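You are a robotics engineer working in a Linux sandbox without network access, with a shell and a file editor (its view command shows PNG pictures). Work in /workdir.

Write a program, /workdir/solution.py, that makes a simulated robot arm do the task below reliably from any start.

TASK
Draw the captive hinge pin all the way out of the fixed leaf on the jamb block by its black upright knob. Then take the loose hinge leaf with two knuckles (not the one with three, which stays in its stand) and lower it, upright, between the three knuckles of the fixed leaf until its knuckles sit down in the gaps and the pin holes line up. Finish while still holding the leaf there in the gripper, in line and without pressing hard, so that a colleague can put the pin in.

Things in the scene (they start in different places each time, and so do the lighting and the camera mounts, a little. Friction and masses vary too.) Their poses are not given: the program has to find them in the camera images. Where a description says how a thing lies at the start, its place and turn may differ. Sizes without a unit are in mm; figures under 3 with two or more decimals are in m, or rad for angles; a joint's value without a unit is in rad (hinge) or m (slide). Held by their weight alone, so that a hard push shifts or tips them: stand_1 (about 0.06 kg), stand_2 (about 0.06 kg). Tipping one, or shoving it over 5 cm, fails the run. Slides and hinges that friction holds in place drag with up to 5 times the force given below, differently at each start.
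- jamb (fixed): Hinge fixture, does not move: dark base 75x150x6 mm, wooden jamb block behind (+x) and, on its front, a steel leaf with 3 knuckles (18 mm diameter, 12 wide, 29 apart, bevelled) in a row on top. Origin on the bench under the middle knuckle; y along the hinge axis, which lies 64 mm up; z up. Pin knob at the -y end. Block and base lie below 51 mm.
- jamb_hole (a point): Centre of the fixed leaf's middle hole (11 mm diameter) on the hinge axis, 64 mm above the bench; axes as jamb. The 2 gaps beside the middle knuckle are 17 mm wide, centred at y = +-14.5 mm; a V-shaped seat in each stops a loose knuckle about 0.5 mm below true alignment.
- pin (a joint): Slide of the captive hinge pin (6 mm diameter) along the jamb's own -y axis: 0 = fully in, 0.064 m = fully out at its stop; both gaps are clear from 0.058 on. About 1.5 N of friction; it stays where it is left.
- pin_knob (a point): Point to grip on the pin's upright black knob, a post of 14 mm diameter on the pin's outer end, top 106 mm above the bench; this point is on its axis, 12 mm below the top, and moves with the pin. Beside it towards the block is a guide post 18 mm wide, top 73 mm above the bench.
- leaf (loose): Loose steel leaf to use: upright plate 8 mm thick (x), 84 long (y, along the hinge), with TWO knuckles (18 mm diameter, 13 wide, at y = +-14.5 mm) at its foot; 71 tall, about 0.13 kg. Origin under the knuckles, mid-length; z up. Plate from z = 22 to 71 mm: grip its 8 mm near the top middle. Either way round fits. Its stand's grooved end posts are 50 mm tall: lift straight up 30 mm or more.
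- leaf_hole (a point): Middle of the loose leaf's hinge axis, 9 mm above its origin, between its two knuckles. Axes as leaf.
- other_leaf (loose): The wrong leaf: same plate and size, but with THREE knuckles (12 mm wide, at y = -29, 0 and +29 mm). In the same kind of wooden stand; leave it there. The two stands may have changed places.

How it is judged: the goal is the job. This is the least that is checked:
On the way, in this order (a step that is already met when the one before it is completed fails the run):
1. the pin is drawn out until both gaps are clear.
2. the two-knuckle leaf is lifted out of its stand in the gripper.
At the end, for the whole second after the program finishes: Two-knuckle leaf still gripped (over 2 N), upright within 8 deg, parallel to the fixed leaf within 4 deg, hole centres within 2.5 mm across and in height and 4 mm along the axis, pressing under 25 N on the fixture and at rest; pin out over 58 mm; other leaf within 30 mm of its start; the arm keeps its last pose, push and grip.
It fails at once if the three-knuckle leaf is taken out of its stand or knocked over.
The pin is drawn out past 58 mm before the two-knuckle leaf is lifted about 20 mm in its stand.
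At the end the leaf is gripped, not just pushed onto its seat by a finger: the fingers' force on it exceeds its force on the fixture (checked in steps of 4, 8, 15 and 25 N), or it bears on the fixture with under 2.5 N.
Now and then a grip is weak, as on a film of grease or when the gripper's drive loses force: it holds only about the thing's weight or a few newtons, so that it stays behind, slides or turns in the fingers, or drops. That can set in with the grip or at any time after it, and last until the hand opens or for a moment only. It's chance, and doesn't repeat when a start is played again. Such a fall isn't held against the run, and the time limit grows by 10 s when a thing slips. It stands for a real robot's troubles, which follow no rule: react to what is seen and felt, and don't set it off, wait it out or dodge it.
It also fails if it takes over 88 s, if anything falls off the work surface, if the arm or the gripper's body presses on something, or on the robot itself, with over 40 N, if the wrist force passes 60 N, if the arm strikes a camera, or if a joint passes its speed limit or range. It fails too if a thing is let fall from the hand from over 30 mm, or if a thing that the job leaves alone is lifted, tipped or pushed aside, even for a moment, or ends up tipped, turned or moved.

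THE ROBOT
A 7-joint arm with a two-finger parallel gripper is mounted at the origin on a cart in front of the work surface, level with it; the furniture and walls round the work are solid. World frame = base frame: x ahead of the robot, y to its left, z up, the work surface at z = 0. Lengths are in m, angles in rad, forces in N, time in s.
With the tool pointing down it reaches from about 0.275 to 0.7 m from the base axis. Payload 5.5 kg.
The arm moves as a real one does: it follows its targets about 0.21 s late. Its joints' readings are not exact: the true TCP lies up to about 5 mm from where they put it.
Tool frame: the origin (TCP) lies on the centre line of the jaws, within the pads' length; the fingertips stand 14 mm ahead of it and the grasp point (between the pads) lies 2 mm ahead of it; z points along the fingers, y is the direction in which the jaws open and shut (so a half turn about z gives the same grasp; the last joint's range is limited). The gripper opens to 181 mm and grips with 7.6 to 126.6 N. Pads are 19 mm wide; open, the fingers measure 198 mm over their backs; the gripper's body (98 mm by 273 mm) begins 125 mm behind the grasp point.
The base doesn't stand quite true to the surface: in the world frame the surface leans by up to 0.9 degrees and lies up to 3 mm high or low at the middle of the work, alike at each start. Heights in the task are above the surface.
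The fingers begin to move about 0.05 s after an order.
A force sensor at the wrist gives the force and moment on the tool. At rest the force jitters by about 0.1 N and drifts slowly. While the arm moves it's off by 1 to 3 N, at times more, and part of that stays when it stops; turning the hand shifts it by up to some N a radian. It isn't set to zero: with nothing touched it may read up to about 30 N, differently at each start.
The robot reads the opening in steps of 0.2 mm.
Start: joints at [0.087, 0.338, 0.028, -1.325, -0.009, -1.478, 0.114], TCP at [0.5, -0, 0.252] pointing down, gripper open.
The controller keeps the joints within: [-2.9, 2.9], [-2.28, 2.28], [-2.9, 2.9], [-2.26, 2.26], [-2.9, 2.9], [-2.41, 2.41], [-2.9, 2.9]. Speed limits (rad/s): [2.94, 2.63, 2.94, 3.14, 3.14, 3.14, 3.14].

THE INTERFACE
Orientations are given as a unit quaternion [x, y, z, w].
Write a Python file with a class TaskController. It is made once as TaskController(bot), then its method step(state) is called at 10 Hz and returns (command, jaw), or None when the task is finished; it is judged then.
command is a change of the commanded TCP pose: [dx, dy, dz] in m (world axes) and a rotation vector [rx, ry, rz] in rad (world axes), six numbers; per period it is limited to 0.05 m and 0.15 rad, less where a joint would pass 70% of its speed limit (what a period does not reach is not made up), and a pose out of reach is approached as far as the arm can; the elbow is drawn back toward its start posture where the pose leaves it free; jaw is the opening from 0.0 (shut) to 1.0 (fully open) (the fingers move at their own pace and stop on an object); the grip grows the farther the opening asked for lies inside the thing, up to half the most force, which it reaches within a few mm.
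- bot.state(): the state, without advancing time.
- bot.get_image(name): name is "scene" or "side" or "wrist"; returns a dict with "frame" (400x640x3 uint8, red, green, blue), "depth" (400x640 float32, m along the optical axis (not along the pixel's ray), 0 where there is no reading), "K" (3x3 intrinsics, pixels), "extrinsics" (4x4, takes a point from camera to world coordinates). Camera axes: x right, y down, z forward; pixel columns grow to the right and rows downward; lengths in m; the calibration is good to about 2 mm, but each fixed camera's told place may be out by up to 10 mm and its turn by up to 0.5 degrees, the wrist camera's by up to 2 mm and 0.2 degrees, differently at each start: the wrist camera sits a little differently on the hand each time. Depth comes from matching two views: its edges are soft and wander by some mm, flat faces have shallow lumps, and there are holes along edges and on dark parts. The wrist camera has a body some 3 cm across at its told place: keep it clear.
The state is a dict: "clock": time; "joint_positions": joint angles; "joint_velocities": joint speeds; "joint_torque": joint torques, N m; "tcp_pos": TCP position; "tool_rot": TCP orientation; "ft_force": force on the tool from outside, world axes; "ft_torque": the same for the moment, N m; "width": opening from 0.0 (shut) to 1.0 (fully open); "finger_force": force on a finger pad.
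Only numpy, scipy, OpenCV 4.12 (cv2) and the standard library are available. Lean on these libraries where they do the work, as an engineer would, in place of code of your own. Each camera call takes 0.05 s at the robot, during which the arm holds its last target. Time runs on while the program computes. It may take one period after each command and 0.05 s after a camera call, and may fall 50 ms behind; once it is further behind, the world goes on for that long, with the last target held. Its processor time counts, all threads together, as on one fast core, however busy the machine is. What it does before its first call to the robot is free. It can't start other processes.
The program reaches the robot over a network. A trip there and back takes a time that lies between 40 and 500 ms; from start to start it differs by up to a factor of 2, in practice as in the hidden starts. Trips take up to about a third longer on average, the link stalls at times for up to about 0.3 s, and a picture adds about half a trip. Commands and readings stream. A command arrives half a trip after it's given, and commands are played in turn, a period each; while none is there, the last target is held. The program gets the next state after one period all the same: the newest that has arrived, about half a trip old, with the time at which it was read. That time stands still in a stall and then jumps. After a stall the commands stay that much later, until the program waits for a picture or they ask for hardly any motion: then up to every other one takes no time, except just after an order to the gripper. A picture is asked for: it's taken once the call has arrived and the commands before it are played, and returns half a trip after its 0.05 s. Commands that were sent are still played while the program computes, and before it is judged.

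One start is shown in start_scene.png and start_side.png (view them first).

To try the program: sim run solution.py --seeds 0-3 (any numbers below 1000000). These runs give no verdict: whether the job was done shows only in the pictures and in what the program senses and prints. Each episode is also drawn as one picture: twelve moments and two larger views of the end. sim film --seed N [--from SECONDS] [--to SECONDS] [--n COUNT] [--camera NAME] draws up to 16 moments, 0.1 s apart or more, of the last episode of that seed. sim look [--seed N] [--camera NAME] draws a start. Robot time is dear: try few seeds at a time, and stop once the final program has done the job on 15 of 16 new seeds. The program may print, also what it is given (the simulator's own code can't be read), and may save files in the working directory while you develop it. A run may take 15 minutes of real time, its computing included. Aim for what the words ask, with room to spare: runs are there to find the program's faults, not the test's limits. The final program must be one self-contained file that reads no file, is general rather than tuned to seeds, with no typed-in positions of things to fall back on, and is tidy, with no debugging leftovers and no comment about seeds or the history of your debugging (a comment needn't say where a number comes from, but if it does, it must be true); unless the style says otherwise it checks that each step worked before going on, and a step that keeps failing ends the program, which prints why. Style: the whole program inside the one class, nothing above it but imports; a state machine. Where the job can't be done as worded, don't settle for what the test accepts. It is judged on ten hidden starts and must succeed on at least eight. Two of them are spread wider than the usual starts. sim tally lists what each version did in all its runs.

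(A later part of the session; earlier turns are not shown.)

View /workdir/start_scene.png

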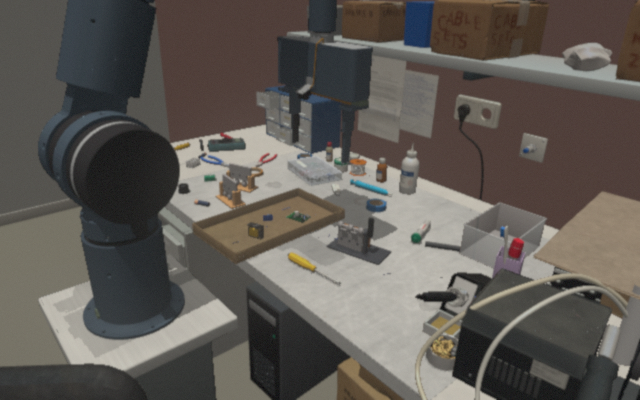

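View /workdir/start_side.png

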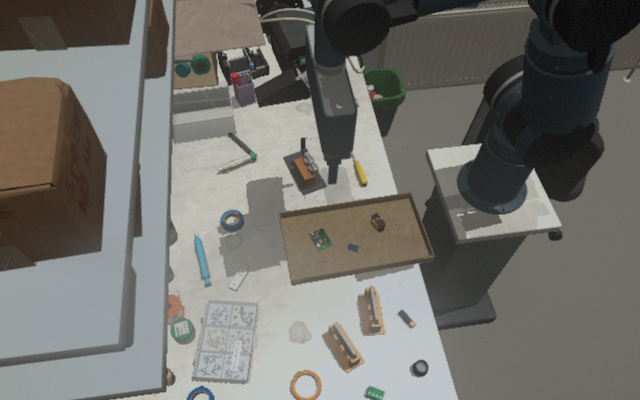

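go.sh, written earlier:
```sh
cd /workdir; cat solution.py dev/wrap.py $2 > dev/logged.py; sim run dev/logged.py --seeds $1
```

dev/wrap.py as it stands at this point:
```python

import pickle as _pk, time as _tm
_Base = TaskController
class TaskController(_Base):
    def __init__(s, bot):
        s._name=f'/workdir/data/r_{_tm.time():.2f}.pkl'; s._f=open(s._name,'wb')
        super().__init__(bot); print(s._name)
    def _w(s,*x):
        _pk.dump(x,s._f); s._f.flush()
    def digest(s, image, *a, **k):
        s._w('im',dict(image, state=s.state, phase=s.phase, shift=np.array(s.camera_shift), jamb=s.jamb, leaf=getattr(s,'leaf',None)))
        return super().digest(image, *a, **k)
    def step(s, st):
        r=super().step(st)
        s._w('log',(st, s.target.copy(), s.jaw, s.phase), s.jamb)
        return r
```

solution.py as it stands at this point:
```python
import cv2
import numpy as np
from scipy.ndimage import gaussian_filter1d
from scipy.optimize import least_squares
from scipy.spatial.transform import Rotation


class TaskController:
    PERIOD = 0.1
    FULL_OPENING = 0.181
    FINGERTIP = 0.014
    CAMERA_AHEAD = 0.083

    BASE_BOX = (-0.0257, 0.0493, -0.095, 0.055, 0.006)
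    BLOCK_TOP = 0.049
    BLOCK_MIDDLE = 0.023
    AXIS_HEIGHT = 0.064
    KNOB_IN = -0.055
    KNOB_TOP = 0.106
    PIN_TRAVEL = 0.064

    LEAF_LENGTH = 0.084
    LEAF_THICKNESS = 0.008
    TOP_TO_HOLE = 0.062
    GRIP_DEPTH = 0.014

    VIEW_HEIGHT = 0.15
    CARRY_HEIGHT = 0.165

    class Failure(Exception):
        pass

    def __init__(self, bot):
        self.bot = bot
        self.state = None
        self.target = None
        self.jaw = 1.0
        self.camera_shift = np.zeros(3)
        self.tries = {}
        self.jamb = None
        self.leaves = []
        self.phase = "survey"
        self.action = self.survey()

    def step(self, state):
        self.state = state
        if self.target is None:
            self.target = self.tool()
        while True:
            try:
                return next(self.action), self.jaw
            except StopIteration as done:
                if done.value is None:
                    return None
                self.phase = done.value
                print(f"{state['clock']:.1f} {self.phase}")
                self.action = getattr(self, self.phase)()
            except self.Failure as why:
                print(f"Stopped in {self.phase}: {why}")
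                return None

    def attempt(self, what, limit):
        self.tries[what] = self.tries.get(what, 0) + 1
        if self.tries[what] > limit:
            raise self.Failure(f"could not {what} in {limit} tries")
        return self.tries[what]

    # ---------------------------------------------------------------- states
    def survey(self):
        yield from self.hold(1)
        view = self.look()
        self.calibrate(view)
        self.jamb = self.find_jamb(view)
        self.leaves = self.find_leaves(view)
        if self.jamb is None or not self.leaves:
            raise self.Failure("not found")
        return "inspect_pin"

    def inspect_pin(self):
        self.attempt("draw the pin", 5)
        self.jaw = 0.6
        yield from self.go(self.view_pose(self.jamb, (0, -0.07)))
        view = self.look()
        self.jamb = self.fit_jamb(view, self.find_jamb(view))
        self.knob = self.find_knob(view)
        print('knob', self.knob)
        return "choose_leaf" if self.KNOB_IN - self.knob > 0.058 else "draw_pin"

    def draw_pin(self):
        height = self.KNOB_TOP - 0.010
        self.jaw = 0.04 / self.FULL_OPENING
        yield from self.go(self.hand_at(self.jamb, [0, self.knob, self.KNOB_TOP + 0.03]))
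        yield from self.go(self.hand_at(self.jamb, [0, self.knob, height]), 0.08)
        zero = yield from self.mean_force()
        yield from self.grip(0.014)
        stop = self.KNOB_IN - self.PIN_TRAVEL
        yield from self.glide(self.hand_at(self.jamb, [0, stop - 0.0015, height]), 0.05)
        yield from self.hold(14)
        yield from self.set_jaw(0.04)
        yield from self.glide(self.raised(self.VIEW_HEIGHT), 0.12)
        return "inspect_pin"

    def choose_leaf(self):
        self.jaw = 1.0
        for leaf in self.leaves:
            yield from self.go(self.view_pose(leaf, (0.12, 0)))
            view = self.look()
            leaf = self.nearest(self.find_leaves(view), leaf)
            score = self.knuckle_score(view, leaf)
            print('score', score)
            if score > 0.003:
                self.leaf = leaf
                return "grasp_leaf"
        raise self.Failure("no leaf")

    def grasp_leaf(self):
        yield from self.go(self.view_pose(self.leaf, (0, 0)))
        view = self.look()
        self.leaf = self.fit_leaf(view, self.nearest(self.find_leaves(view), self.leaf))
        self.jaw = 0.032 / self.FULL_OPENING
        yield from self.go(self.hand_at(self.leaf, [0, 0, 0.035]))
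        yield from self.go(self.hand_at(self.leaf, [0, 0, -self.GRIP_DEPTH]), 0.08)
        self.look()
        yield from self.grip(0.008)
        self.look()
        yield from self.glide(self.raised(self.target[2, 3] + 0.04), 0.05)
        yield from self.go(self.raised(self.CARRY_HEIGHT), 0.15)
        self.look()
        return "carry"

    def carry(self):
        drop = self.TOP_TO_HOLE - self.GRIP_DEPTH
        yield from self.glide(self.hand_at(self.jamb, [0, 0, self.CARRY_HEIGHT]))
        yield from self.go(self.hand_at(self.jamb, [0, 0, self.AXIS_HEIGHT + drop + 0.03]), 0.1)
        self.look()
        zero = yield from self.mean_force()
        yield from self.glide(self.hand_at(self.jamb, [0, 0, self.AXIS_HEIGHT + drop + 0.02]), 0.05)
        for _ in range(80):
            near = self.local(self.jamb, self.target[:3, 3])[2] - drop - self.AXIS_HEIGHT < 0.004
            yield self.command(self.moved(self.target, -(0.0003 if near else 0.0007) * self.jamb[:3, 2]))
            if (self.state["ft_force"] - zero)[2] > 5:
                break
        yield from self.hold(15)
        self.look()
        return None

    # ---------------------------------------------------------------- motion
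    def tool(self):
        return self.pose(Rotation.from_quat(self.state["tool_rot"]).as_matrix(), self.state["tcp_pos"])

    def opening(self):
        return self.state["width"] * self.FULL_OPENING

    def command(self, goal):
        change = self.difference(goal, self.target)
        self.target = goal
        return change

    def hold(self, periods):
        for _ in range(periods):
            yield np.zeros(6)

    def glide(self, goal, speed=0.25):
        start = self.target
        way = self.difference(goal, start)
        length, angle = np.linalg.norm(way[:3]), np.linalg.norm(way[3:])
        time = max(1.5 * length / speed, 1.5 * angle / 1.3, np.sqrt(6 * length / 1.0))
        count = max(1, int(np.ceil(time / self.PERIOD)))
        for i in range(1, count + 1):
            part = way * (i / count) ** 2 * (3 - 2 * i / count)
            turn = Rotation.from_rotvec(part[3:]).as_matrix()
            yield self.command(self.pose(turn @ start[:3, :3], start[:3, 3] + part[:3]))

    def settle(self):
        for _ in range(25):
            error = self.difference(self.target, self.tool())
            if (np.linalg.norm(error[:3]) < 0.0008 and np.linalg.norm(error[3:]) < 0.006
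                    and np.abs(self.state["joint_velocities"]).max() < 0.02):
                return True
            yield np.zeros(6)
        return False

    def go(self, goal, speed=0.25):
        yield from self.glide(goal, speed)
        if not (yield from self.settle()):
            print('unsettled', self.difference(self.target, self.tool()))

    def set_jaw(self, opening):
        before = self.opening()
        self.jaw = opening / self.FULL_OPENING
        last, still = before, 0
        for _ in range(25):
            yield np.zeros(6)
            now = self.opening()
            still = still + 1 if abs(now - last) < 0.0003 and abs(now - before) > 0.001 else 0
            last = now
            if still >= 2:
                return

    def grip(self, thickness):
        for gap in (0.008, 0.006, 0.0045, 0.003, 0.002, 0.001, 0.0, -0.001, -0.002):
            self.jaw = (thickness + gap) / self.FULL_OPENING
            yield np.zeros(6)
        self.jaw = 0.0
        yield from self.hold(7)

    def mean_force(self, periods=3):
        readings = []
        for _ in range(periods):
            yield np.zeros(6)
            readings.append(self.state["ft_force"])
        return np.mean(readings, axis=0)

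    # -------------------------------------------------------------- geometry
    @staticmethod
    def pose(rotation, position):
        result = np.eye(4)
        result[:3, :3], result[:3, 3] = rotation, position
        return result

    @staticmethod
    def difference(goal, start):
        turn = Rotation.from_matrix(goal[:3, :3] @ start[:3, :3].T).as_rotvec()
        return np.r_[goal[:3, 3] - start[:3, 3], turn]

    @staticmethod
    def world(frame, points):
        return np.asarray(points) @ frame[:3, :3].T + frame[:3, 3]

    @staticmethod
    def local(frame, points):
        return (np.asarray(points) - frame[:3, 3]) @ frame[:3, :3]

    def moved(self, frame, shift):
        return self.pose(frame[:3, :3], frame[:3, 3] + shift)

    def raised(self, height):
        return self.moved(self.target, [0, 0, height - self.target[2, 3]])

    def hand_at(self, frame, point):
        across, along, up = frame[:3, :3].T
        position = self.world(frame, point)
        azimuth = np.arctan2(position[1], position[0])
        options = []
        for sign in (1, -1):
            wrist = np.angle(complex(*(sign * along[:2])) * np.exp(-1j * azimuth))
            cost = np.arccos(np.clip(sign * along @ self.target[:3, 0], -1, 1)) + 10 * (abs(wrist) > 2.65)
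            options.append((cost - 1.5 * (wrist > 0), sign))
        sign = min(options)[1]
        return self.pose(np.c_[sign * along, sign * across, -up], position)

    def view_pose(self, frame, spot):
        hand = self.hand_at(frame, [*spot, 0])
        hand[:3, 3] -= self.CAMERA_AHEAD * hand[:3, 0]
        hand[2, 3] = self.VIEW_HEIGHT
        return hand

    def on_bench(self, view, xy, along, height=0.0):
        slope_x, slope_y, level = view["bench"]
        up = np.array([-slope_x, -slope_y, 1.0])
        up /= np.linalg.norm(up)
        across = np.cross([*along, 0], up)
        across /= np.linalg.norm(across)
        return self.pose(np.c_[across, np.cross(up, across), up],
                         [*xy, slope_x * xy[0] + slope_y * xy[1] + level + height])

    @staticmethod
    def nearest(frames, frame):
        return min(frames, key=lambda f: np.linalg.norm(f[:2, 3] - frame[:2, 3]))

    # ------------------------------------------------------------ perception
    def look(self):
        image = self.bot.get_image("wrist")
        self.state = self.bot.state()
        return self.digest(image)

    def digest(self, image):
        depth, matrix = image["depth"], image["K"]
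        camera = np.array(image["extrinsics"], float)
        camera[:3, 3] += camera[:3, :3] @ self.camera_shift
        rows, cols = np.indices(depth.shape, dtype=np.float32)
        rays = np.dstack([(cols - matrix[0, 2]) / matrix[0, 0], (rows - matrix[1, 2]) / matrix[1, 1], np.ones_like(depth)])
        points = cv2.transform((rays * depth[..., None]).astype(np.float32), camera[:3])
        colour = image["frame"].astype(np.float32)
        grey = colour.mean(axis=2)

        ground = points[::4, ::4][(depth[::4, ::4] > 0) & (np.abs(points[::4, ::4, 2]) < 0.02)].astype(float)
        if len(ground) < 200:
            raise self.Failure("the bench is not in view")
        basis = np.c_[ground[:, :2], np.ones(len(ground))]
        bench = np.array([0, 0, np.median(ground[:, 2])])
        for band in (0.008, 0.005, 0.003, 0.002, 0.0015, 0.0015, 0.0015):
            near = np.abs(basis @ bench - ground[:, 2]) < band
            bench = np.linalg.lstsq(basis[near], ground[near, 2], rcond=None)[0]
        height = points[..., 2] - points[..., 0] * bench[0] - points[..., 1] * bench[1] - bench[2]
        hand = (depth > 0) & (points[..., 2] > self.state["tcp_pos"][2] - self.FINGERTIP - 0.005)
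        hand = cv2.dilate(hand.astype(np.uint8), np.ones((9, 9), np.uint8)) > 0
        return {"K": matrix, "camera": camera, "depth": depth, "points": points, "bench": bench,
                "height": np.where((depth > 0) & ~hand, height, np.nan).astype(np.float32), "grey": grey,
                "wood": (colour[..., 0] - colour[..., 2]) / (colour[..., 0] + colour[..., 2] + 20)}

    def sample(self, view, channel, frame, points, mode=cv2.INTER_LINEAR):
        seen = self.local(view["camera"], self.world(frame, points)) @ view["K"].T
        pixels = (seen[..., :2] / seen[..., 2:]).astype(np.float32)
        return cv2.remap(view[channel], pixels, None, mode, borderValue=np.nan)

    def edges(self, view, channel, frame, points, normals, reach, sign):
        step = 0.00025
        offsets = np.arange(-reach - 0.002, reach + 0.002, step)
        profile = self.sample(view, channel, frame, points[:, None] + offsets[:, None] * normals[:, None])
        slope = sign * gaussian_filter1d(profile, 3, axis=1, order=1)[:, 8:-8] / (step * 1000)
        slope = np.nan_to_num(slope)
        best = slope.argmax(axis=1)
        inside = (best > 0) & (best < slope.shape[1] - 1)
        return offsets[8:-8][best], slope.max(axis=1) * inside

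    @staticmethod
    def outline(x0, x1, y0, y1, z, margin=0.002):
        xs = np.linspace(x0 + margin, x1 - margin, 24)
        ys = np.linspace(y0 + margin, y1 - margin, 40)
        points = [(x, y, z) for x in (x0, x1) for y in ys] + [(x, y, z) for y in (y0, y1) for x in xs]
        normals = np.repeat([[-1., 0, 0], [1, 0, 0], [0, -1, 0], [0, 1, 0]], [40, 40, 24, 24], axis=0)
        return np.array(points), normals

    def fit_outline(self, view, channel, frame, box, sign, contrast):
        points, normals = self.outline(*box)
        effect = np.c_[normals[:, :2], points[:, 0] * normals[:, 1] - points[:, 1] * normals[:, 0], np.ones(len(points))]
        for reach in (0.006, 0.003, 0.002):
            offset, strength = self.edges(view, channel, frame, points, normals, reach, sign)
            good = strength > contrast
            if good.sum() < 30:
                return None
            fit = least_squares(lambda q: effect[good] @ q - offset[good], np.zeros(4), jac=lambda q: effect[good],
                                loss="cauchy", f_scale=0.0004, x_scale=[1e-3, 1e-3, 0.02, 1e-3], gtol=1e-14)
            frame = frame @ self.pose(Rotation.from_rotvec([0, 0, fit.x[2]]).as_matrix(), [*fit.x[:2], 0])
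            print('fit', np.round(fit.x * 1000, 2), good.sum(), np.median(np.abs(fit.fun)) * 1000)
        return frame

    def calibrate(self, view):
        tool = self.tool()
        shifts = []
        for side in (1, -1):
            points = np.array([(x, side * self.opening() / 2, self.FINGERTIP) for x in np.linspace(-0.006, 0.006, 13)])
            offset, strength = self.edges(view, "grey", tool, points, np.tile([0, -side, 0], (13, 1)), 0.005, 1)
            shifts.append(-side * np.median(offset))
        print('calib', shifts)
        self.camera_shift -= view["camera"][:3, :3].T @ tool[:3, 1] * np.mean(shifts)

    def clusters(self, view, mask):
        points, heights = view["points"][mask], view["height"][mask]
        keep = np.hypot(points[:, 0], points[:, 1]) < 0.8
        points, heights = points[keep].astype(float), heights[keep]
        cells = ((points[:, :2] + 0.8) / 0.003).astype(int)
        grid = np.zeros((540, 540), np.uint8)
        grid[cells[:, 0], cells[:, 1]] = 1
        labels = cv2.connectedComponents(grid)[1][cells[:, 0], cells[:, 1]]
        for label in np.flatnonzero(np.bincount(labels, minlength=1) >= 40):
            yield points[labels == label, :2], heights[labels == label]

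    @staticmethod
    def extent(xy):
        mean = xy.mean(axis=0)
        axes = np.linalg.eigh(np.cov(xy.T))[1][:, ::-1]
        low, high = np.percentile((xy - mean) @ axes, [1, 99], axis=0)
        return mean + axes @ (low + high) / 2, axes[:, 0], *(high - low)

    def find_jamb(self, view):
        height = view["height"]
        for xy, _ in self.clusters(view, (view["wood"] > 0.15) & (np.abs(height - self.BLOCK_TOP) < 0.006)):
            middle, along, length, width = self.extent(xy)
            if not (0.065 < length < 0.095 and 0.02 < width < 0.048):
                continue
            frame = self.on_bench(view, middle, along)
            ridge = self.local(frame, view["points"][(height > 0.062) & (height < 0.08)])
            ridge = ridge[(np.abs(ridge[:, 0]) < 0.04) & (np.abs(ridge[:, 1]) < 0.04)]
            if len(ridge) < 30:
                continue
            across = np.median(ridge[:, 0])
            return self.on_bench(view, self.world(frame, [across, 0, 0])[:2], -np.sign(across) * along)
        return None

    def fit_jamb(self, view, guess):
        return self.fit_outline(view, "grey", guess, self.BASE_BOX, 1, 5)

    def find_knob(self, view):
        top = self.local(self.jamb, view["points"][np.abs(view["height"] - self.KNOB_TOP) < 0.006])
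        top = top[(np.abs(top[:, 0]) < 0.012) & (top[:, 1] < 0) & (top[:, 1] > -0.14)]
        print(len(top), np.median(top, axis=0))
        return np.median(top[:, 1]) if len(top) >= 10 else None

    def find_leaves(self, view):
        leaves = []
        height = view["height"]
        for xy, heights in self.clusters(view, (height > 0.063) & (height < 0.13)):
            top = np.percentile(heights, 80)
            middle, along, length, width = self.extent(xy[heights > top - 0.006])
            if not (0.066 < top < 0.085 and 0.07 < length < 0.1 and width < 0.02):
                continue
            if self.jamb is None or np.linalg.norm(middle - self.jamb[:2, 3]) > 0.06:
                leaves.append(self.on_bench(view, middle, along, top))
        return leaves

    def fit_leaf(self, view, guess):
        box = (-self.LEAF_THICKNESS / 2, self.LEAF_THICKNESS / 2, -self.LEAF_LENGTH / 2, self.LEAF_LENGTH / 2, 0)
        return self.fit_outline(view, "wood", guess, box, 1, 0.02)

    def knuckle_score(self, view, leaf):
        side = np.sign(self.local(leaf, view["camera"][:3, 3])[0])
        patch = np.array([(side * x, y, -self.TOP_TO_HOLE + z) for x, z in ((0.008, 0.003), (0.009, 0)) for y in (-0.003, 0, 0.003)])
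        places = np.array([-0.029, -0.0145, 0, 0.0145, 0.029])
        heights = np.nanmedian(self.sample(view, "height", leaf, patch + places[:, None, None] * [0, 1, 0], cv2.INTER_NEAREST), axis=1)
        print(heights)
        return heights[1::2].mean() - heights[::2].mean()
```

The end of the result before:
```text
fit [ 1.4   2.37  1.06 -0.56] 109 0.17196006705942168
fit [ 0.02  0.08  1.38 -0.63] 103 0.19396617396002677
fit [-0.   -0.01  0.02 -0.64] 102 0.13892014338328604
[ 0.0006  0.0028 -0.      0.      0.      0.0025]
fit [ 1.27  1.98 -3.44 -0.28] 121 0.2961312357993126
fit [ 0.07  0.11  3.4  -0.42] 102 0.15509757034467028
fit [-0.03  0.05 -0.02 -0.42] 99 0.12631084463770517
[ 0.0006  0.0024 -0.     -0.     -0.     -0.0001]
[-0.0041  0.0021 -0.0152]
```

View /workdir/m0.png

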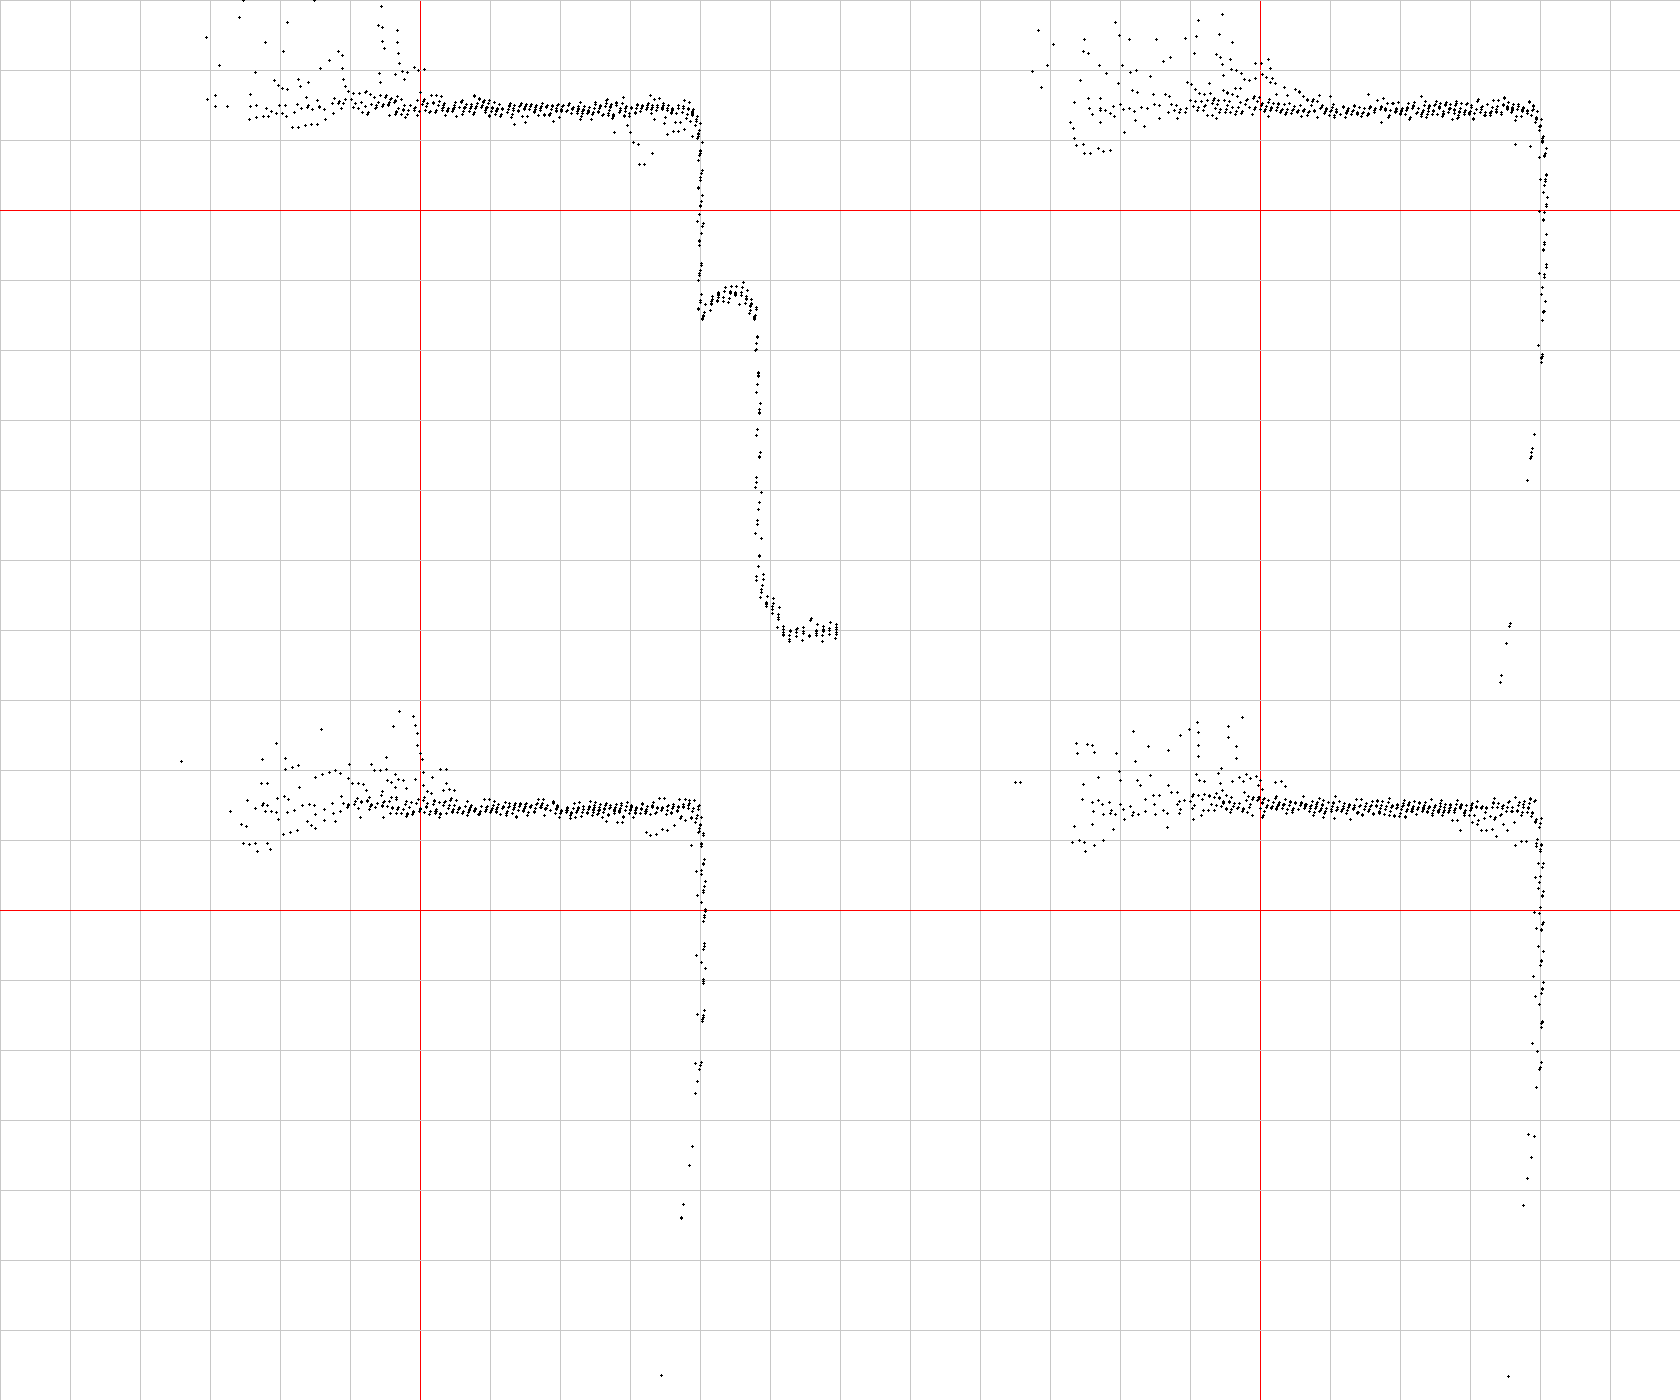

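```bash
cd /workdir; cat > solution.py <<'E'
import cv2
import numpy as np
from scipy.ndimage import gaussian_filter1d
from scipy.optimize import least_squares
from scipy.spatial.transform import Rotation


class TaskController:
    """Draws the hinge pin, then seats and holds the two-knuckle leaf.

    A state machine: each state is a generator method that yields one command a
    period and returns the name of the next state, or None when the job is done.

        survey -> inspect_pin <-> draw_pin
        inspect_pin -> choose_leaf <-> grasp_leaf -> lift_leaf -> carry_leaf
        carry_leaf -> align_leaf -> lower_leaf -> check_seat -> (done | align_leaf)
        leaf gone from the fingers -> find_lost_leaf

    Frames are 4x4 matrices with x across the hinge, y along it and z up. A leaf's
    frame lies in the middle of its top edge. All is seen with the wrist camera.
    """

    PERIOD = 0.1

    # Arm and gripper
    FULL_OPENING = 0.181
    FINGERTIP = 0.014
    REACH = (0.30, 0.67)
    WRIST_RANGE = 2.7
    FIRM_GRIP = 30.0

    # Fixture, in its own frame
    BASE_OUTLINE = (-0.0257, 0.0493, -0.095, 0.055, 0.006)
    BLOCK_TOP = 0.049
    AXIS_HEIGHT = 0.064
    KNOB_TOP = 0.106
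    KNOB_DIAMETER = 0.014
    KNOB_AT_STOP = -0.116

    # Loose leaf
    LEAF_LENGTH = 0.084
    LEAF_THICKNESS = 0.008
    TOP_TO_HOLE = 0.062
    GRIP_DEPTH = 0.014

    # Heights of the TCP, and of the leaf's hole over the hinge axis
    VIEW_HEIGHT = 0.15
    CARRY_HEIGHT = 0.172
    HOVER = 0.028

    class Failure(Exception):
        """A step cannot be done; the message says why."""

    def __init__(self, bot):
        self.bot = bot
        self.state = None
        self.target = None          # commanded TCP pose
        self.jaw = 1.0
        self.mount = None           # told camera pose in the tool frame
        self.pad_offsets = []       # sightings of the mount's error along the jaws
        self.tries = {}
        self.jamb = None
        self.jamb_side = 1          # which way along the hinge the tool's x points
        self.knob = None            # place of the knob along the hinge
        self.leaves = []            # leaves seen standing and not ruled out
        self.leaf = None
        self.held = None            # leaf frame in the tool frame, while gripped
        self.unloaded = None        # wrist force with the leaf hanging free
        self.enter("survey")

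    def step(self, state):
        self.state = state
        if self.target is None:
            self.target = self.tool()
        if self.held is not None and self.opening() < self.LEAF_THICKNESS / 2:
            self.enter("find_lost_leaf")
        while True:
            try:
                return next(self.action), self.jaw
            except StopIteration as finished:
                if finished.value is None:
                    print("The pin is out and the leaf is held in its seat.")
                    return None
                self.enter(finished.value)
            except self.Failure as why:
                print(f"Stopped in {self.phase}: {why}.")
                return None

    def enter(self, phase):
        self.phase = phase
        self.action = getattr(self, phase)()

    def attempt(self, what, limit):
        self.tries[what] = self.tries.get(what, 0) + 1
        if self.tries[what] > limit:
            raise self.Failure(f"could not {what} in {limit} tries")

    # ------------------------------------------------------------------ states

    def survey(self):
        """Find the fixture and both leaves, from more viewpoints if need be."""
        start = self.target
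        positions = []
        for _ in range(5):
            yield from self.hold(1)
            positions.append(self.state["tcp_pos"])
        rest = self.pose(self.tool()[:3, :3], np.median(positions, axis=0))
        for shift in (None, (-0.09, 0.03, 0.07), (-0.03, 0.2, 0.05), (-0.03, -0.15, 0.05)):
            if shift is not None:
                yield from self.glide(self.moved(start, shift))
                yield from self.settle(0.003)
            image = self.picture()
            if self.mount is None:
                self.mount = np.linalg.inv(rest) @ image["extrinsics"]
            view = self.digest(image)
            if self.jamb is None:
                self.jamb = self.find_jamb(view)
            self.leaves += [leaf for leaf in self.find_leaves(view) if self.nearest(self.leaves, leaf) is None]
            if self.jamb is not None and len(self.leaves) >= 2:
                break
        if self.jamb is None or not self.leaves:
            raise self.Failure("the fixture or the leaves are not to be seen")
        self.jamb_side = self.easy_side(self.jamb, (self.KNOB_AT_STOP - 0.01, 0.0))
        return "inspect_pin"

    def inspect_pin(self):
        """Measure the fixture from above and see how far out the pin is."""
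        self.attempt("get the pin out", 6)
        self.set_opening(0.11)
        yield from self.glide(self.overhead(self.jamb, self.jamb_side, -0.045))
        yield from self.settle(0.002)
        view = self.look()
        guess = self.find_jamb(view)
        jamb = self.fit_jamb(view, self.jamb if guess is None else guess)
        if jamb is None:
            return "inspect_pin"
        self.jamb = jamb
        self.knob = self.find_knob(view)
        if self.knob is None:
            return "inspect_pin"
        return "choose_leaf" if self.knob < self.KNOB_AT_STOP + 0.0025 else "draw_pin"

    def draw_pin(self):
        """Grip the knob and pull it against its stop."""
        def hand(along, above=0.0):
            return self.hand_at(self.jamb, self.jamb_side, (0, along, self.KNOB_TOP - 0.010 + above))

        self.set_opening(0.04)
        yield from self.glide(hand(self.knob, 0.04))
        yield from self.glide(hand(self.knob), 0.08)
        yield from self.settle(0.001)
        zero = self.state["ft_force"]
        if (yield from self.grip(self.KNOB_DIAMETER)):
            # The last 3 mm only take up the arm's give.
            for command in self.glide(hand(self.KNOB_AT_STOP - 0.003), 0.05):
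                yield command
                if np.linalg.norm(self.state["ft_force"] - zero) > 30:
                    self.command_here = None
                    yield self.command(self.tool())
                    break
            yield from self.wait_still(8)
        yield from self.release(0.04)
        yield from self.glide(self.at_height(self.VIEW_HEIGHT), 0.15)
        return "inspect_pin"

    def choose_leaf(self):
        """Look down on the standing leaves in turn until one shows two knuckles."""
        self.attempt("find and grip the two-knuckle leaf", 8)
        if not self.leaves:
            raise self.Failure("no standing leaf has two knuckles")
        self.set_opening(0.11)
        guess = self.leaves.pop(0)
        guess = self.turned(guess, self.easy_side(guess, (0.0,)))
        yield from self.glide(self.overhead(guess, 1, 0.0))
        yield from self.settle(0.002)
        view = self.look()
        seen = self.find_leaves(view)
        found = self.nearest(seen, guess)
        if found is not None:
            guess = self.turned(found, np.sign(found[:3, 1] @ guess[:3, 1]))
        leaf = None if found is None else self.fit_leaf(view, guess)
        knuckles = None if leaf is None else self.count_knuckles(view, leaf)
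        self.leaves += [other for other in seen if other is not found and not self.leaves and knuckles != 2]
        if knuckles == 2:
            self.leaf = leaf
            return "grasp_leaf"
        if knuckles is None:
            self.leaves.append(guess)
        return "choose_leaf"

    def grasp_leaf(self):
        """Close the jaws on the top middle of the plate."""
        self.set_opening(0.028)
        yield from self.glide(self.hand_at(self.leaf, 1, (0, 0, 0.04)))
        yield from self.glide(self.hand_at(self.leaf, 1, (0, 0, -self.GRIP_DEPTH)), 0.09)
        yield from self.settle(0.001)
        for _ in range(2):
            if (yield from self.grip(self.LEAF_THICKNESS)):
                self.held = np.linalg.inv(self.tool()) @ self.leaf
                return "lift_leaf"
            yield from self.release(0.028)
        yield from self.glide(self.at_height(self.VIEW_HEIGHT), 0.15)
        self.leaves.insert(0, self.leaf)
        return "choose_leaf"

    def lift_leaf(self):
        """Lift the leaf straight out of the grooves and above all that stands about."""
        yield from self.glide(self.moved(self.target, 0.04 * self.leaf[:3, 2]), 0.07)
        yield from self.glide(self.at_height(self.CARRY_HEIGHT), 0.15)
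        yield from self.settle(0.02)
        return "carry_leaf"

    def carry_leaf(self):
        over = self.hand_at(self.jamb, self.jamb_side, (0, 0, self.CARRY_HEIGHT))
        yield from self.glide(over)
        yield from self.settle(0.004)
        self.measure_leaf_and_jamb()
        return "align_leaf"

    def align_leaf(self):
        """Hover over the gaps, and measure leaf and fixture in one picture."""
        self.attempt("line the leaf up", 6)
        yield from self.glide(self.seat_pose(self.HOVER), 0.1)
        yield from self.settle(0.001)
        offset, tilt = self.measure_leaf_and_jamb()
        if np.linalg.norm(offset - (0, 0, self.HOVER)) > 0.005 or tilt > 0.05:
            return "align_leaf"
        self.unloaded = self.state["ft_force"]
        return "lower_leaf"

    def lower_leaf(self):
        """Lower until the knuckles bear, giving way to the slopes that guide them."""
        yield from self.glide(self.seat_pose(0.019), 0.03)
        up = self.jamb[:3, 2]
        for _ in range(4):
            while (height := self.hole_offset(self.target)[2]) > -0.0025 and self.load() @ up < 4:
                yield self.command(self.moved(self.target, -(0.0008 if height > 0.003 else 0.0003) * up))
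            yield from self.wait_still(7)
            sideways = self.load() - (self.load() @ up) * up
            if self.hole_offset(self.tool())[2] < 0.0005 or np.linalg.norm(sideways) < 2:
                break
            yield self.command(self.moved(self.tool(), 0.001 * sideways / np.linalg.norm(sideways)))
            yield from self.wait_still(8)
        yield from self.ease_off()
        return "check_seat"

    def check_seat(self):
        """Finish only with the holes seen in line, a firm grip and a light touch."""
        self.attempt("seat the leaf", 6)
        offset, tilt = self.measure_leaf_and_jamb()
        seated = abs(offset[0]) < 0.0018 and abs(offset[1]) < 0.003 and abs(offset[2]) < 0.0018 and tilt < 0.05
        if self.state["finger_force"] < self.FIRM_GRIP and offset[2] < 0.004:
            yield from self.release(self.LEAF_THICKNESS + 0.006)
            yield from self.grip(self.LEAF_THICKNESS)
            yield from self.ease_off()
            return "check_seat"
        if not seated:
            yield from self.glide(self.moved(self.target, self.HOVER * self.jamb[:3, 2]), 0.05)
            return "align_leaf"
        yield from self.wait_still(5)
        if np.linalg.norm(self.load()) > 12 or self.state["finger_force"] < self.FIRM_GRIP:
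            yield from self.ease_off()
            return "check_seat"
        return None

    def find_lost_leaf(self):
        """The fingers have shut on nothing: go back and see where the leaf is."""
        self.held = None
        self.attempt("keep hold of the leaf", 3)
        yield from self.glide(self.at_height(self.CARRY_HEIGHT), 0.15)
        self.leaves = [self.leaf]
        return "choose_leaf"

    # ------------------------------------------------------- motion and touch

    def tool(self):
        return self.pose(Rotation.from_quat(self.state["tool_rot"]).as_matrix(), self.state["tcp_pos"])

    def opening(self):
        return self.state["width"] * self.FULL_OPENING

    def set_opening(self, opening):
        self.jaw = opening / self.FULL_OPENING

    def load(self):
        return self.state["ft_force"] - self.unloaded

    def command(self, goal):
        change = self.difference(goal, self.target)
        self.target = goal
        return change

    def hold(self, periods):
        for _ in range(periods):
            yield np.zeros(6)

    def glide(self, goal, speed=0.28):
        """Command a straight move that starts and ends gently."""
        start = self.target
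        way = self.difference(goal, start)
        if abs(self.heading(goal) - self.heading(start)) > np.pi:
            way[3:] *= 1 - 2 * np.pi / np.linalg.norm(way[3:])      # the long way round spares the last joint
        length, angle = np.linalg.norm(way[:3]), np.linalg.norm(way[3:])
        duration = max(1.5 * length / speed, 1.5 * angle / 1.3, np.sqrt(6 * length), self.PERIOD)
        count = int(np.ceil(duration / self.PERIOD))
        for part in np.arange(1, count + 1) / count:
            done = way * part ** 2 * (3 - 2 * part)
            turn = Rotation.from_rotvec(done[3:]).as_matrix()
            yield self.command(self.pose(turn @ start[:3, :3], start[:3, 3] + done[:3]))

    def settle(self, tolerance):
        """Wait for the arm to reach its target, and make up any motion it cut short."""
        for _ in range(3):
            for _ in range(22):
                error = self.difference(self.target, self.tool())
                slow = np.abs(self.state["joint_velocities"]).max() < 30 * tolerance
                if slow and np.linalg.norm(error[:3]) < tolerance and np.linalg.norm(error[3:]) < 6 * tolerance:
                    return
                yield from self.fresh_reading()
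            if np.linalg.norm(error[:3]) < 0.0015 and np.linalg.norm(error[3:]) < 0.01:
                return
            goal, self.target = self.target, self.tool()
            yield from self.glide(goal, 0.1)
        raise self.Failure("the arm does not reach its target")

    def fresh_reading(self):
        """Hold for a period, or for as long as the link stalls."""
        clock = self.state["clock"]
        for _ in range(10):
            yield np.zeros(6)
            if self.state["clock"] > clock:
                return

    def wait_still(self, periods):
        """Let the commands under way take effect, then wait until the hand is at rest."""
        track = []
        while len(track) < periods + 15:
            yield from self.fresh_reading()
            track.append(self.state["tcp_pos"])
            if len(track) >= periods and np.ptp(track[-3:], axis=0).max() < 0.00015:
                return

    def grip(self, thickness):
        """Close softly on a thing; true if it is held firmly."""
        for gap in (0.007, 0.005, 0.0035, 0.002, 0.001, 0.0, -0.001, -0.002):
            self.set_opening(thickness + gap)
            yield np.zeros(6)
        self.set_opening(0.0)
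        for _ in range(14):
            yield from self.fresh_reading()
            if self.state["finger_force"] > self.FIRM_GRIP:
                return abs(self.opening() - thickness) < 0.003
        return False

    def release(self, opening):
        self.set_opening(opening)
        for _ in range(25):
            yield from self.fresh_reading()
            if self.opening() > opening - 0.002:
                return
        raise self.Failure("the gripper does not open")

    def ease_off(self):
        """Give way to the fixture until the leaf only rests on it."""
        yield self.command(self.moved(self.target, self.state["tcp_pos"] - self.target[:3, 3]))
        for _ in range(5):
            yield from self.wait_still(8)
            load = self.load()
            if np.linalg.norm(load) < 7:
                return
            yield self.command(self.moved(self.target, 0.0005 * load / np.linalg.norm(load)))

    # ---------------------------------------------------------------- geometry

    @staticmethod
    def pose(rotation, position):
        result = np.eye(4)
        result[:3, :3], result[:3, 3] = rotation, position
        return result

    @staticmethod
    def difference(goal, start):
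        turn = Rotation.from_matrix(goal[:3, :3] @ start[:3, :3].T).as_rotvec()
        return np.r_[goal[:3, 3] - start[:3, 3], turn]

    @staticmethod
    def world(frame, points):
        return np.asarray(points) @ frame[:3, :3].T + frame[:3, 3]

    @staticmethod
    def local(frame, points):
        return (np.asarray(points) - frame[:3, 3]) @ frame[:3, :3]

    @staticmethod
    def heading(hand):
        return np.arctan2(hand[1, 0], hand[0, 0])

    @staticmethod
    def turned(frame, side):
        """The frame itself for side 1, and after a half turn about its z for side -1."""
        return frame @ np.diag([side, side, 1.0, 1.0])

    @staticmethod
    def nearest(frames, frame, within=0.03):
        gaps = [np.linalg.norm(other[:2, 3] - frame[:2, 3]) for other in frames]
        return frames[np.argmin(gaps)] if gaps and min(gaps) < within else None

    def moved(self, frame, shift):
        return self.pose(frame[:3, :3], frame[:3, 3] + shift)

    def at_height(self, height):
        return self.moved(self.target, (0, 0, height - self.target[2, 3]))

    def hand_at(self, frame, side, point):
        """Tool pose at a point of a frame, pointing down with the jaws across the hinge."""
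        across, along, up = self.turned(frame, side)[:3, :3].T
        return self.pose(np.c_[along, across, -up], self.world(frame, point))

    def easy_side(self, frame, places):
        """Turn the hand to the left if the last joint allows it at these places along the hinge."""
        left = 1 if frame[1, 1] > 0 else -1
        for place in places:
            hand = self.hand_at(frame, left, (0, place, 0))
            if abs(self.heading(hand) - np.arctan2(hand[1, 3], hand[0, 3])) > self.WRIST_RANGE:
                return -left
        return left

    def overhead(self, frame, side, along):
        """Tool pose that puts the camera over a place on the hinge line, as near as the arm reaches."""
        hand = self.hand_at(frame, side, (0, along, 0))
        hand[:3, 3] -= hand[:3, :2] @ self.mount[:2, 3]
        radius = np.hypot(*hand[:2, 3])
        hand[:2, 3] *= np.clip(radius, *self.REACH) / radius
        hand[2, 3] = self.VIEW_HEIGHT
        return hand

    def seat_pose(self, height):
        """Tool pose that holds the leaf upright with its hole this far over the hinge axis."""
        top = self.moved(self.jamb, (self.AXIS_HEIGHT + self.TOP_TO_HOLE + height) * self.jamb[:3, 2])
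        return self.turned(top, self.jamb_side) @ np.linalg.inv(self.held)

    def hole_offset(self, hand):
        hole = self.world(hand @ self.held, (0, 0, -self.TOP_TO_HOLE))
        return self.local(self.jamb, hole) - (0, 0, self.AXIS_HEIGHT)

    def on_bench(self, view, xy, along, height=0.0):
        """Frame square to the bench, with its y along a level direction."""
        up = np.r_[-view["bench"][:2], 1.0]
        up /= np.linalg.norm(up)
        across = np.cross([*along, 0], up)
        across /= np.linalg.norm(across)
        return self.pose(np.c_[across, np.cross(up, across), up], [*xy, view["bench"] @ [*xy, 1] + height])

    # -------------------------------------------------------------- perception

    def picture(self):
        image = self.bot.get_image("wrist")
        self.state = self.bot.state()
        return image

    def look(self):
        return self.digest(self.picture())

    def digest(self, image):
        """Turn a picture into world points, heights over the bench and colour maps."""
        depth, matrix = image["depth"], image["K"]
        colour = image["frame"].astype(np.float32)
        view = {"K": matrix, "camera": image["extrinsics"], "depth": depth, "grey": colour.mean(axis=2),
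                "tool": image["extrinsics"] @ np.linalg.inv(self.mount),
                "wood": (colour[..., 0] - colour[..., 2]) / (colour[..., 0] + colour[..., 2] + 20)}
        self.sight_pads(view)
        if self.pad_offsets:
            view["camera"] = self.moved(view["camera"], -np.median(self.pad_offsets) * view["tool"][:3, 1])

        rows, cols = np.indices(depth.shape, dtype=np.float32)
        rays = np.dstack([(cols - matrix[0, 2]) / matrix[0, 0], (rows - matrix[1, 2]) / matrix[1, 1], np.ones_like(rows)])
        points = cv2.transform((rays * depth[..., None]).astype(np.float32), view["camera"][:3])
        bench = self.fit_bench(points[::4, ::4][depth[::4, ::4] > 0])
        height = points[..., 2] - points[..., :2] @ bench[:2] - bench[2]
        hand = (depth > 0) & (points[..., 2] > view["tool"][2, 3] - self.FINGERTIP - 0.005)
        hand = cv2.dilate(hand.astype(np.uint8), np.ones((9, 9), np.uint8)) > 0
        view.update(points=points, bench=bench, height=np.where((depth > 0) & ~hand, height, np.nan).astype(np.float32))
        return view

    def fit_bench(self, points):
        """Slopes and level of the bench plane."""
        low = points[np.abs(points[:, 2]) < 0.02].astype(float)
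        if len(low) < 200:
            raise self.Failure("the bench is not in view")
        basis = np.c_[low[:, :2], np.ones(len(low))]
        bench = np.array([0, 0, np.median(low[:, 2])])
        for band in (0.008, 0.005, 0.003, 0.002, 0.0015, 0.0015, 0.0015):
            near = np.abs(basis @ bench - low[:, 2]) < band
            bench = np.linalg.lstsq(basis[near], low[near, 2], rcond=None)[0]
        return bench

    def sample(self, view, channel, frame, points):
        """Values of an image channel where a 2-D grid of a frame's points appears."""
        seen = self.local(view["camera"], self.world(frame, points)) @ view["K"].T
        pixels = (seen[..., :2] / seen[..., 2:]).astype(np.float32)
        return cv2.remap(view[channel], pixels, None, cv2.INTER_LINEAR, borderValue=np.nan)

    def edges(self, view, channel, frame, points, normals, reach):
        """Offset along each normal at which the channel rises most steeply, and that rise per mm."""
        step, rim = 0.00025, 8
        offsets = np.arange(-reach - rim * step, reach + rim * step, step)
        profile = self.sample(view, channel, frame, points[:, None] + offsets[:, None] * normals[:, None])
        slope = np.nan_to_num(gaussian_filter1d(profile, 3, axis=1, order=1)[:, rim:-rim]) / (1000 * step)
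        best = slope.argmax(axis=1)
        return offsets[rim:-rim][best], slope.max(axis=1) * (best > 0) * (best < slope.shape[1] - 1)

    def sight_pads(self, view):
        """The open pads lie evenly about the TCP, which shows the camera mount's sideways error."""
        if self.opening() < 0.08 or abs(self.opening() - self.jaw * self.FULL_OPENING) > 0.002:
            return
        offsets = []
        for side in (1, -1):
            tip = np.array([(x, side * self.opening() / 2, self.FINGERTIP) for x in np.linspace(-0.006, 0.006, 13)])
            offset, rise = self.edges(view, "grey", view["tool"], tip, np.tile([0, -side, 0], (13, 1)), 0.005)
            if np.median(rise) < 5:
                return
            offsets.append(-side * np.median(offset))
        if abs(offsets[0] - offsets[1]) < 0.003:
            self.pad_offsets.append(np.mean(offsets))

    def fit_outline(self, view, channel, frame, outline, least_rise):
        """Shift and turn a frame until its level rectangle lies on the picture's edges."""
        x0, x1, y0, y1, z = outline
        xs, ys = np.linspace(x0 + 0.002, x1 - 0.002, 24), np.linspace(y0 + 0.002, y1 - 0.002, 40)
        points = np.array([(x, y, z) for x in (x0, x1) for y in ys] + [(x, y, z) for y in (y0, y1) for x in xs])
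        normals = np.repeat([[-1.0, 0, 0], [1, 0, 0], [0, -1, 0], [0, 1, 0]], [40, 40, 24, 24], axis=0)
        # Unknowns: shift in x and y, turn, and the blur's common bias of all edges (kept near zero).
        effect = np.c_[normals[:, :2], np.cross(points, normals)[:, 2], np.ones(len(points))]
        for reach in (0.007, 0.003, 0.002):
            offset, rise = self.edges(view, channel, frame, points, normals, reach)
            good = rise > least_rise
            rows, wanted = np.vstack([effect[good], [0, 0, 0, 1]]), np.r_[offset[good], 0]
            fit = least_squares(lambda q: rows @ q - wanted, np.zeros(4), jac=lambda q: rows, loss="cauchy",
                                f_scale=0.0004, x_scale=[0.001, 0.001, 0.02, 0.001], gtol=1e-14)
            frame = frame @ self.pose(Rotation.from_rotvec([0, 0, fit.x[2]]).as_matrix(), [*fit.x[:2], 0])
        agree = good & (np.abs(effect @ fit.x - offset) < 0.0008)
        return frame if agree[:80].sum() >= 25 and agree[80:].sum() >= 10 else None

    @staticmethod
    def clusters(view, mask):
        """Groups of the masked points that touch when seen from above: their places and heights."""
        mask = mask & (np.hypot(view["points"][..., 0], view["points"][..., 1]) < 0.8)
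        xy, heights = view["points"][mask][:, :2].astype(float), view["height"][mask]
        cells = tuple(((xy + 0.8) / 0.003).astype(int).T)
        grid = np.zeros((540, 540), np.uint8)
        grid[cells] = 1
        labels = cv2.connectedComponents(grid)[1][cells]
        return [(xy[labels == n], heights[labels == n]) for n in np.flatnonzero(np.bincount(labels) >= 40)]

    @staticmethod
    def extent(xy):
        """Middle, long direction, length and width of a patch of points."""
        mean = xy.mean(axis=0)
        axes = np.linalg.eigh(np.cov(xy.T))[1][:, ::-1]
        low, high = np.percentile((xy - mean) @ axes, [1, 99], axis=0)
        return mean + axes @ (low + high) / 2, axes[:, 0], *(high - low)

    def find_jamb(self, view):
        """Rough frame of the fixture: a wooden block with a row of knuckles along one side."""
        height = view["height"]
        for xy, _ in self.clusters(view, (view["wood"] > 0.15) & (np.abs(height - self.BLOCK_TOP) < 0.006)):
            middle, along, length, width = self.extent(xy)
            if not (0.065 < length < 0.095 and 0.02 < width < 0.048):
                continue
            block = self.on_bench(view, middle, along)
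            row = self.local(block, view["points"][(height > 0.062) & (height < 0.08)])
            row = row[(np.abs(row[:, :2]) < 0.04).all(axis=1)]
            if len(row) >= 30 and abs(across := np.median(row[:, 0])) > 0.012:
                return self.on_bench(view, self.world(block, (across, 0, 0))[:2], -np.sign(across) * along)
        return None

    def fit_jamb(self, view, guess):
        """Exact frame of the fixture, from the outline of its dark base."""
        return self.fit_outline(view, "grey", self.on_bench(view, guess[:2, 3], guess[:2, 1]), self.BASE_OUTLINE, 5)

    def find_knob(self, view):
        top = self.local(self.jamb, view["points"][np.abs(view["height"] - self.KNOB_TOP) < 0.006])
        top = top[(np.abs(top[:, 0]) < 0.012) & (top[:, 1] < 0) & (top[:, 1] > self.KNOB_AT_STOP - 0.02)]
        return np.median(top[:, 1]) if len(top) >= 10 else None

    def find_leaves(self, view):
        """Rough frames of the standing leaves: thin ridges that rise above their stands."""
        leaves = []
        for xy, heights in self.clusters(view, (view["height"] > 0.063) & (view["height"] < 0.13)):
            top = np.percentile(heights, 80)
            middle, along, length, width = self.extent(xy[heights > top - 0.006])
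            on_jamb = self.jamb is not None and np.linalg.norm(middle - self.jamb[:2, 3]) < 0.06
            if 0.066 < top < 0.085 and 0.07 < length < 0.1 and width < 0.02 and not on_jamb:
                leaves.append(self.on_bench(view, middle, along, top))
        return leaves

    def fit_leaf(self, view, guess):
        """Exact frame of a standing leaf, from the outline of its top against the wooden stand."""
        x, y = self.LEAF_THICKNESS / 2, self.LEAF_LENGTH / 2
        return self.fit_outline(view, "wood", guess, (-x, x, -y, y, 0), 0.02)

    def count_knuckles(self, view, leaf):
        """2 or 3, by where steel bulges from the plate over the stand's wood; None if unclear."""
        places = np.array([-0.029, -0.0145, 0, 0.0145, 0.029])
        scores = []
        for side in (1, -1):
            patch = np.array([(side * x, y, -self.TOP_TO_HOLE) for x in (0.0065, 0.0075) for y in (-0.002, 0, 0.002)])
            wood = self.sample(view, "wood", leaf, patch + places[:, None, None] * (0, 1, 0)).mean(axis=1)
            scores.append((wood[::2].min() - wood[1::2].max(), wood[1::2].min() - wood[::2].max()))
        two, three = np.max(scores, axis=0)
        return 2 if two > 0.05 > three else 3 if three > 0.05 > two else None

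    def fit_held_leaf(self, view):
        """Leaf frame in the tool frame, from the plate's top and the end that faces the camera."""
        points = self.local(view["tool"], view["points"][(view["depth"] > 0) & (view["depth"] < 0.32)])
        near = (np.abs(points[:, 1]) < 0.0025) & (np.abs(points[:, 0] - 0.04) < 0.036) & (np.abs(points[:, 2] + 0.01) < 0.04)
        profile = points[near][:, ::2]
        if len(profile) < 40:
            return None

        def upright(tilt):
            return profile @ np.array([[np.cos(tilt), -np.sin(tilt)], [np.sin(tilt), np.cos(tilt)]])

        def outside(corner):
            along, down = (upright(corner[2]) - corner[:2]).T
            return np.maximum(along, -down)

        guesses = [(*np.percentile(upright(tilt), (95, 25), axis=0).diagonal(), tilt) for tilt in np.arange(-0.7, 0.7, 0.02)]
        guess = max(guesses, key=lambda corner: (np.abs(outside(corner)) < 0.001).sum())
        fit = least_squares(outside, guess, loss="cauchy", f_scale=0.0005, x_scale=[0.001, 0.001, 0.03], gtol=1e-14)
        if np.mean(np.abs(fit.fun) < 0.0015) < 0.6:
            return None
        end, top, tilt = fit.x
        along, down = np.array([np.cos(tilt), 0, np.sin(tilt)]), np.array([-np.sin(tilt), 0, np.cos(tilt)])
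        return self.pose(np.c_[(0, 1, 0), along, -down], (end - self.LEAF_LENGTH / 2) * along + top * down)

    def measure_leaf_and_jamb(self):
        """Update both from one picture; gives the hole's offset from the hinge axis and the leaf's tilt."""
        for _ in range(3):
            view = self.look()
            jamb, held = self.fit_jamb(view, self.jamb), self.fit_held_leaf(view)
            if jamb is not None and held is not None:
                self.jamb, self.held = jamb, held
                error = self.difference(self.seat_pose(0.0), view["tool"])
                return self.hole_offset(view["tool"]), np.linalg.norm(error[3:])
        raise self.Failure("the held leaf or the fixture cannot be made out")
E
sed -i '/command_here/d' solution.py
cat > dev/wrap.py <<'E'

import pickle as _pk, time as _tm
_Base = TaskController
np.set_printoptions(precision=1,suppress=True,linewidth=200)
class TaskController(_Base):
    def __init__(s, bot):
        s._name=f'/workdir/data/r_{_tm.time():.2f}.pkl'; s._f=open(s._name,'wb'); s._line=[]
        super().__init__(bot); print(s._name)
    def _w(s,*x):
        _pk.dump(x,s._f); s._f.flush()
    def enter(s,p):
        if s.state: print(f"{s.state['clock']:.1f} {p}", *s._line); s._line=[]
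        super().enter(p)
    def digest(s, image):
        s._w('im',dict(image, state=s.state, phase=s.phase, attrs={k:getattr(s,k) for k in ('pad_offsets','mount','jamb','leaf','held','jaw','jamb_side')}))
        return super().digest(image)
    def find_knob(s,v):
        k=super().find_knob(v); s._line+=['knob',k and round(k*1000,1),'pads',np.array(s.pad_offsets)*1000]; return k
    def count_knuckles(s,v,l):
        k=super().count_knuckles(v,l); s._line+=['knuckles',k]; return k
    def measure_leaf_and_jamb(s):
        r=super().measure_leaf_and_jamb()
        s._line+=['off',r[0]*1000,'tilt',round(np.degrees(r[1]),1),'held',s.held[:3,3]*1000,round(np.degrees(s.held[2,1]),1)]; return r
    def step(s, st):
        r=super().step(st)
        s._w('log',(st, s.target.copy(), s.jaw, s.phase), s.jamb)
        if r is None: print('end',*s._line,'load',s.unloaded is not None and s.load(),'grip',round(st['finger_force']))
        return r
E
cat >> dev/v.py <<'E'
def dig(c,im):
    c.state=im['state']
    for k,x in im['attrs'].items(): setattr(c,k,list(x) if isinstance(x,list) else x)
    c.target=c.tool(); return c.digest(im)
E
mkdir -p old; mv data/r_* old/; sh dev/go.sh 1-3
```

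```text
seed 1: ran (59.76 s)
  peaks (forces smoothed over 0.04 s; joint_speed as a share of its limit): {'wrist_N': 15.53, 'joint_speed': 0.5}
  printed:
    /workdir/data/r_1799214595.15.pkl
    0.8 inspect_pin
    4.5 draw_pin knob -56.0 pads [-0.6 -0.5]
    11.8 inspect_pin
    13.4 choose_leaf knob -114.2 pads [-0.6 -0.5 -0.5]
    17.3 choose_leaf knuckles 3
    19.3 grasp_leaf knuckles 2
    22.8 lift_leaf
    24.7 carry_leaf
    28.2 align_leaf off [-1.1 -1.5 59.6] tilt 0.5 held [  0.4   0.  -13.2] 0.5
    30.0 lower_leaf off [ 0.3 -0.4 28.7] tilt 0.3 held [  0.5   0.  -13. ] 0.2
    35.8 check_seat
    37.2 align_leaf off [ 0.4  1.4 -2. ] tilt 0.6 held [  0.7   0.  -13. ] 0.1
    38.4 lower_leaf off [-0.3 -1.5 28.1] tilt 0.6 held [  0.2   0.  -13. ] 0.1
    44.4 check_seat
    45.8 align_leaf off [ 0.3  0.5 -2. ] tilt 0.3 held [  0.5   0.  -13. ] -0.0
    47.0 lower_leaf off [-0.1 -0.9 28.4] tilt 0.6 held [  0.7   0.  -13.2] 0.6
    57.2 check_seat
    The pin is out and the leaf is held in its seat.
    end off [-1.2  0.7 -0.3] tilt 0.3 held [  0.6   0.  -13. ] 0.6 load [ 1.9 -4.4 -1.2] grip 63
seed 2: stopped at 12.15 s: the force at the wrist passed 60 N (12.15 s)
  peaks (forces smoothed over 0.04 s; joint_speed as a share of its limit): {'wrist_N': 60.48, 'joint_speed': 0.47}
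  printed:
    /workdir/data/r_1799214595.15.pkl
    3.2 inspect_pin
    7.0 draw_pin knob -58.9 pads [1.  1.5 1.4]
seed 3: ran (41.08 s)
  peaks (forces smoothed over 0.04 s; joint_speed as a share of its limit): {'wrist_N': 28.6, 'joint_speed': 0.48}
  printed:
    /workdir/data/r_1799214595.15.pkl
    2.6 inspect_pin
    6.1 draw_pin knob -64.6 pads [0.6 0.8 0.8]
    12.9 inspect_pin
    14.4 choose_leaf knob -114.8 pads [0.6 0.8 0.8 0.8]
    18.9 grasp_leaf knuckles 2
    22.4 lift_leaf
    24.2 carry_leaf
    28.3 align_leaf off [-1.9 -2.8 59.5] tilt 0.4 held [ -0.1  -0.  -13.5] 0.3
    29.9 lower_leaf off [ 0.3  0.2 28. ] tilt 0.4 held [ -0.3  -0.  -13.3] -0.0
    35.9 check_seat
    38.6 check_seat off [ 0.3  0.3 -1.9] tilt 0.4 held [ -0.4  -0.  -13.5] -0.3
    The pin is out and the leaf is held in its seat.
    end off [-0.2  0.7 -1.7] tilt 0.2 held [  0.5   0.  -13.4] 0.1 load [-0.4  0.3 -0.1] grip 63
seed 1 drawn, picture: /workdir/pics/film_7_1.png
seed 2 drawn, picture: /workdir/pics/film_7_2.png
seed 3 drawn, picture: /workdir/pics/film_7_3.png
3 run
```

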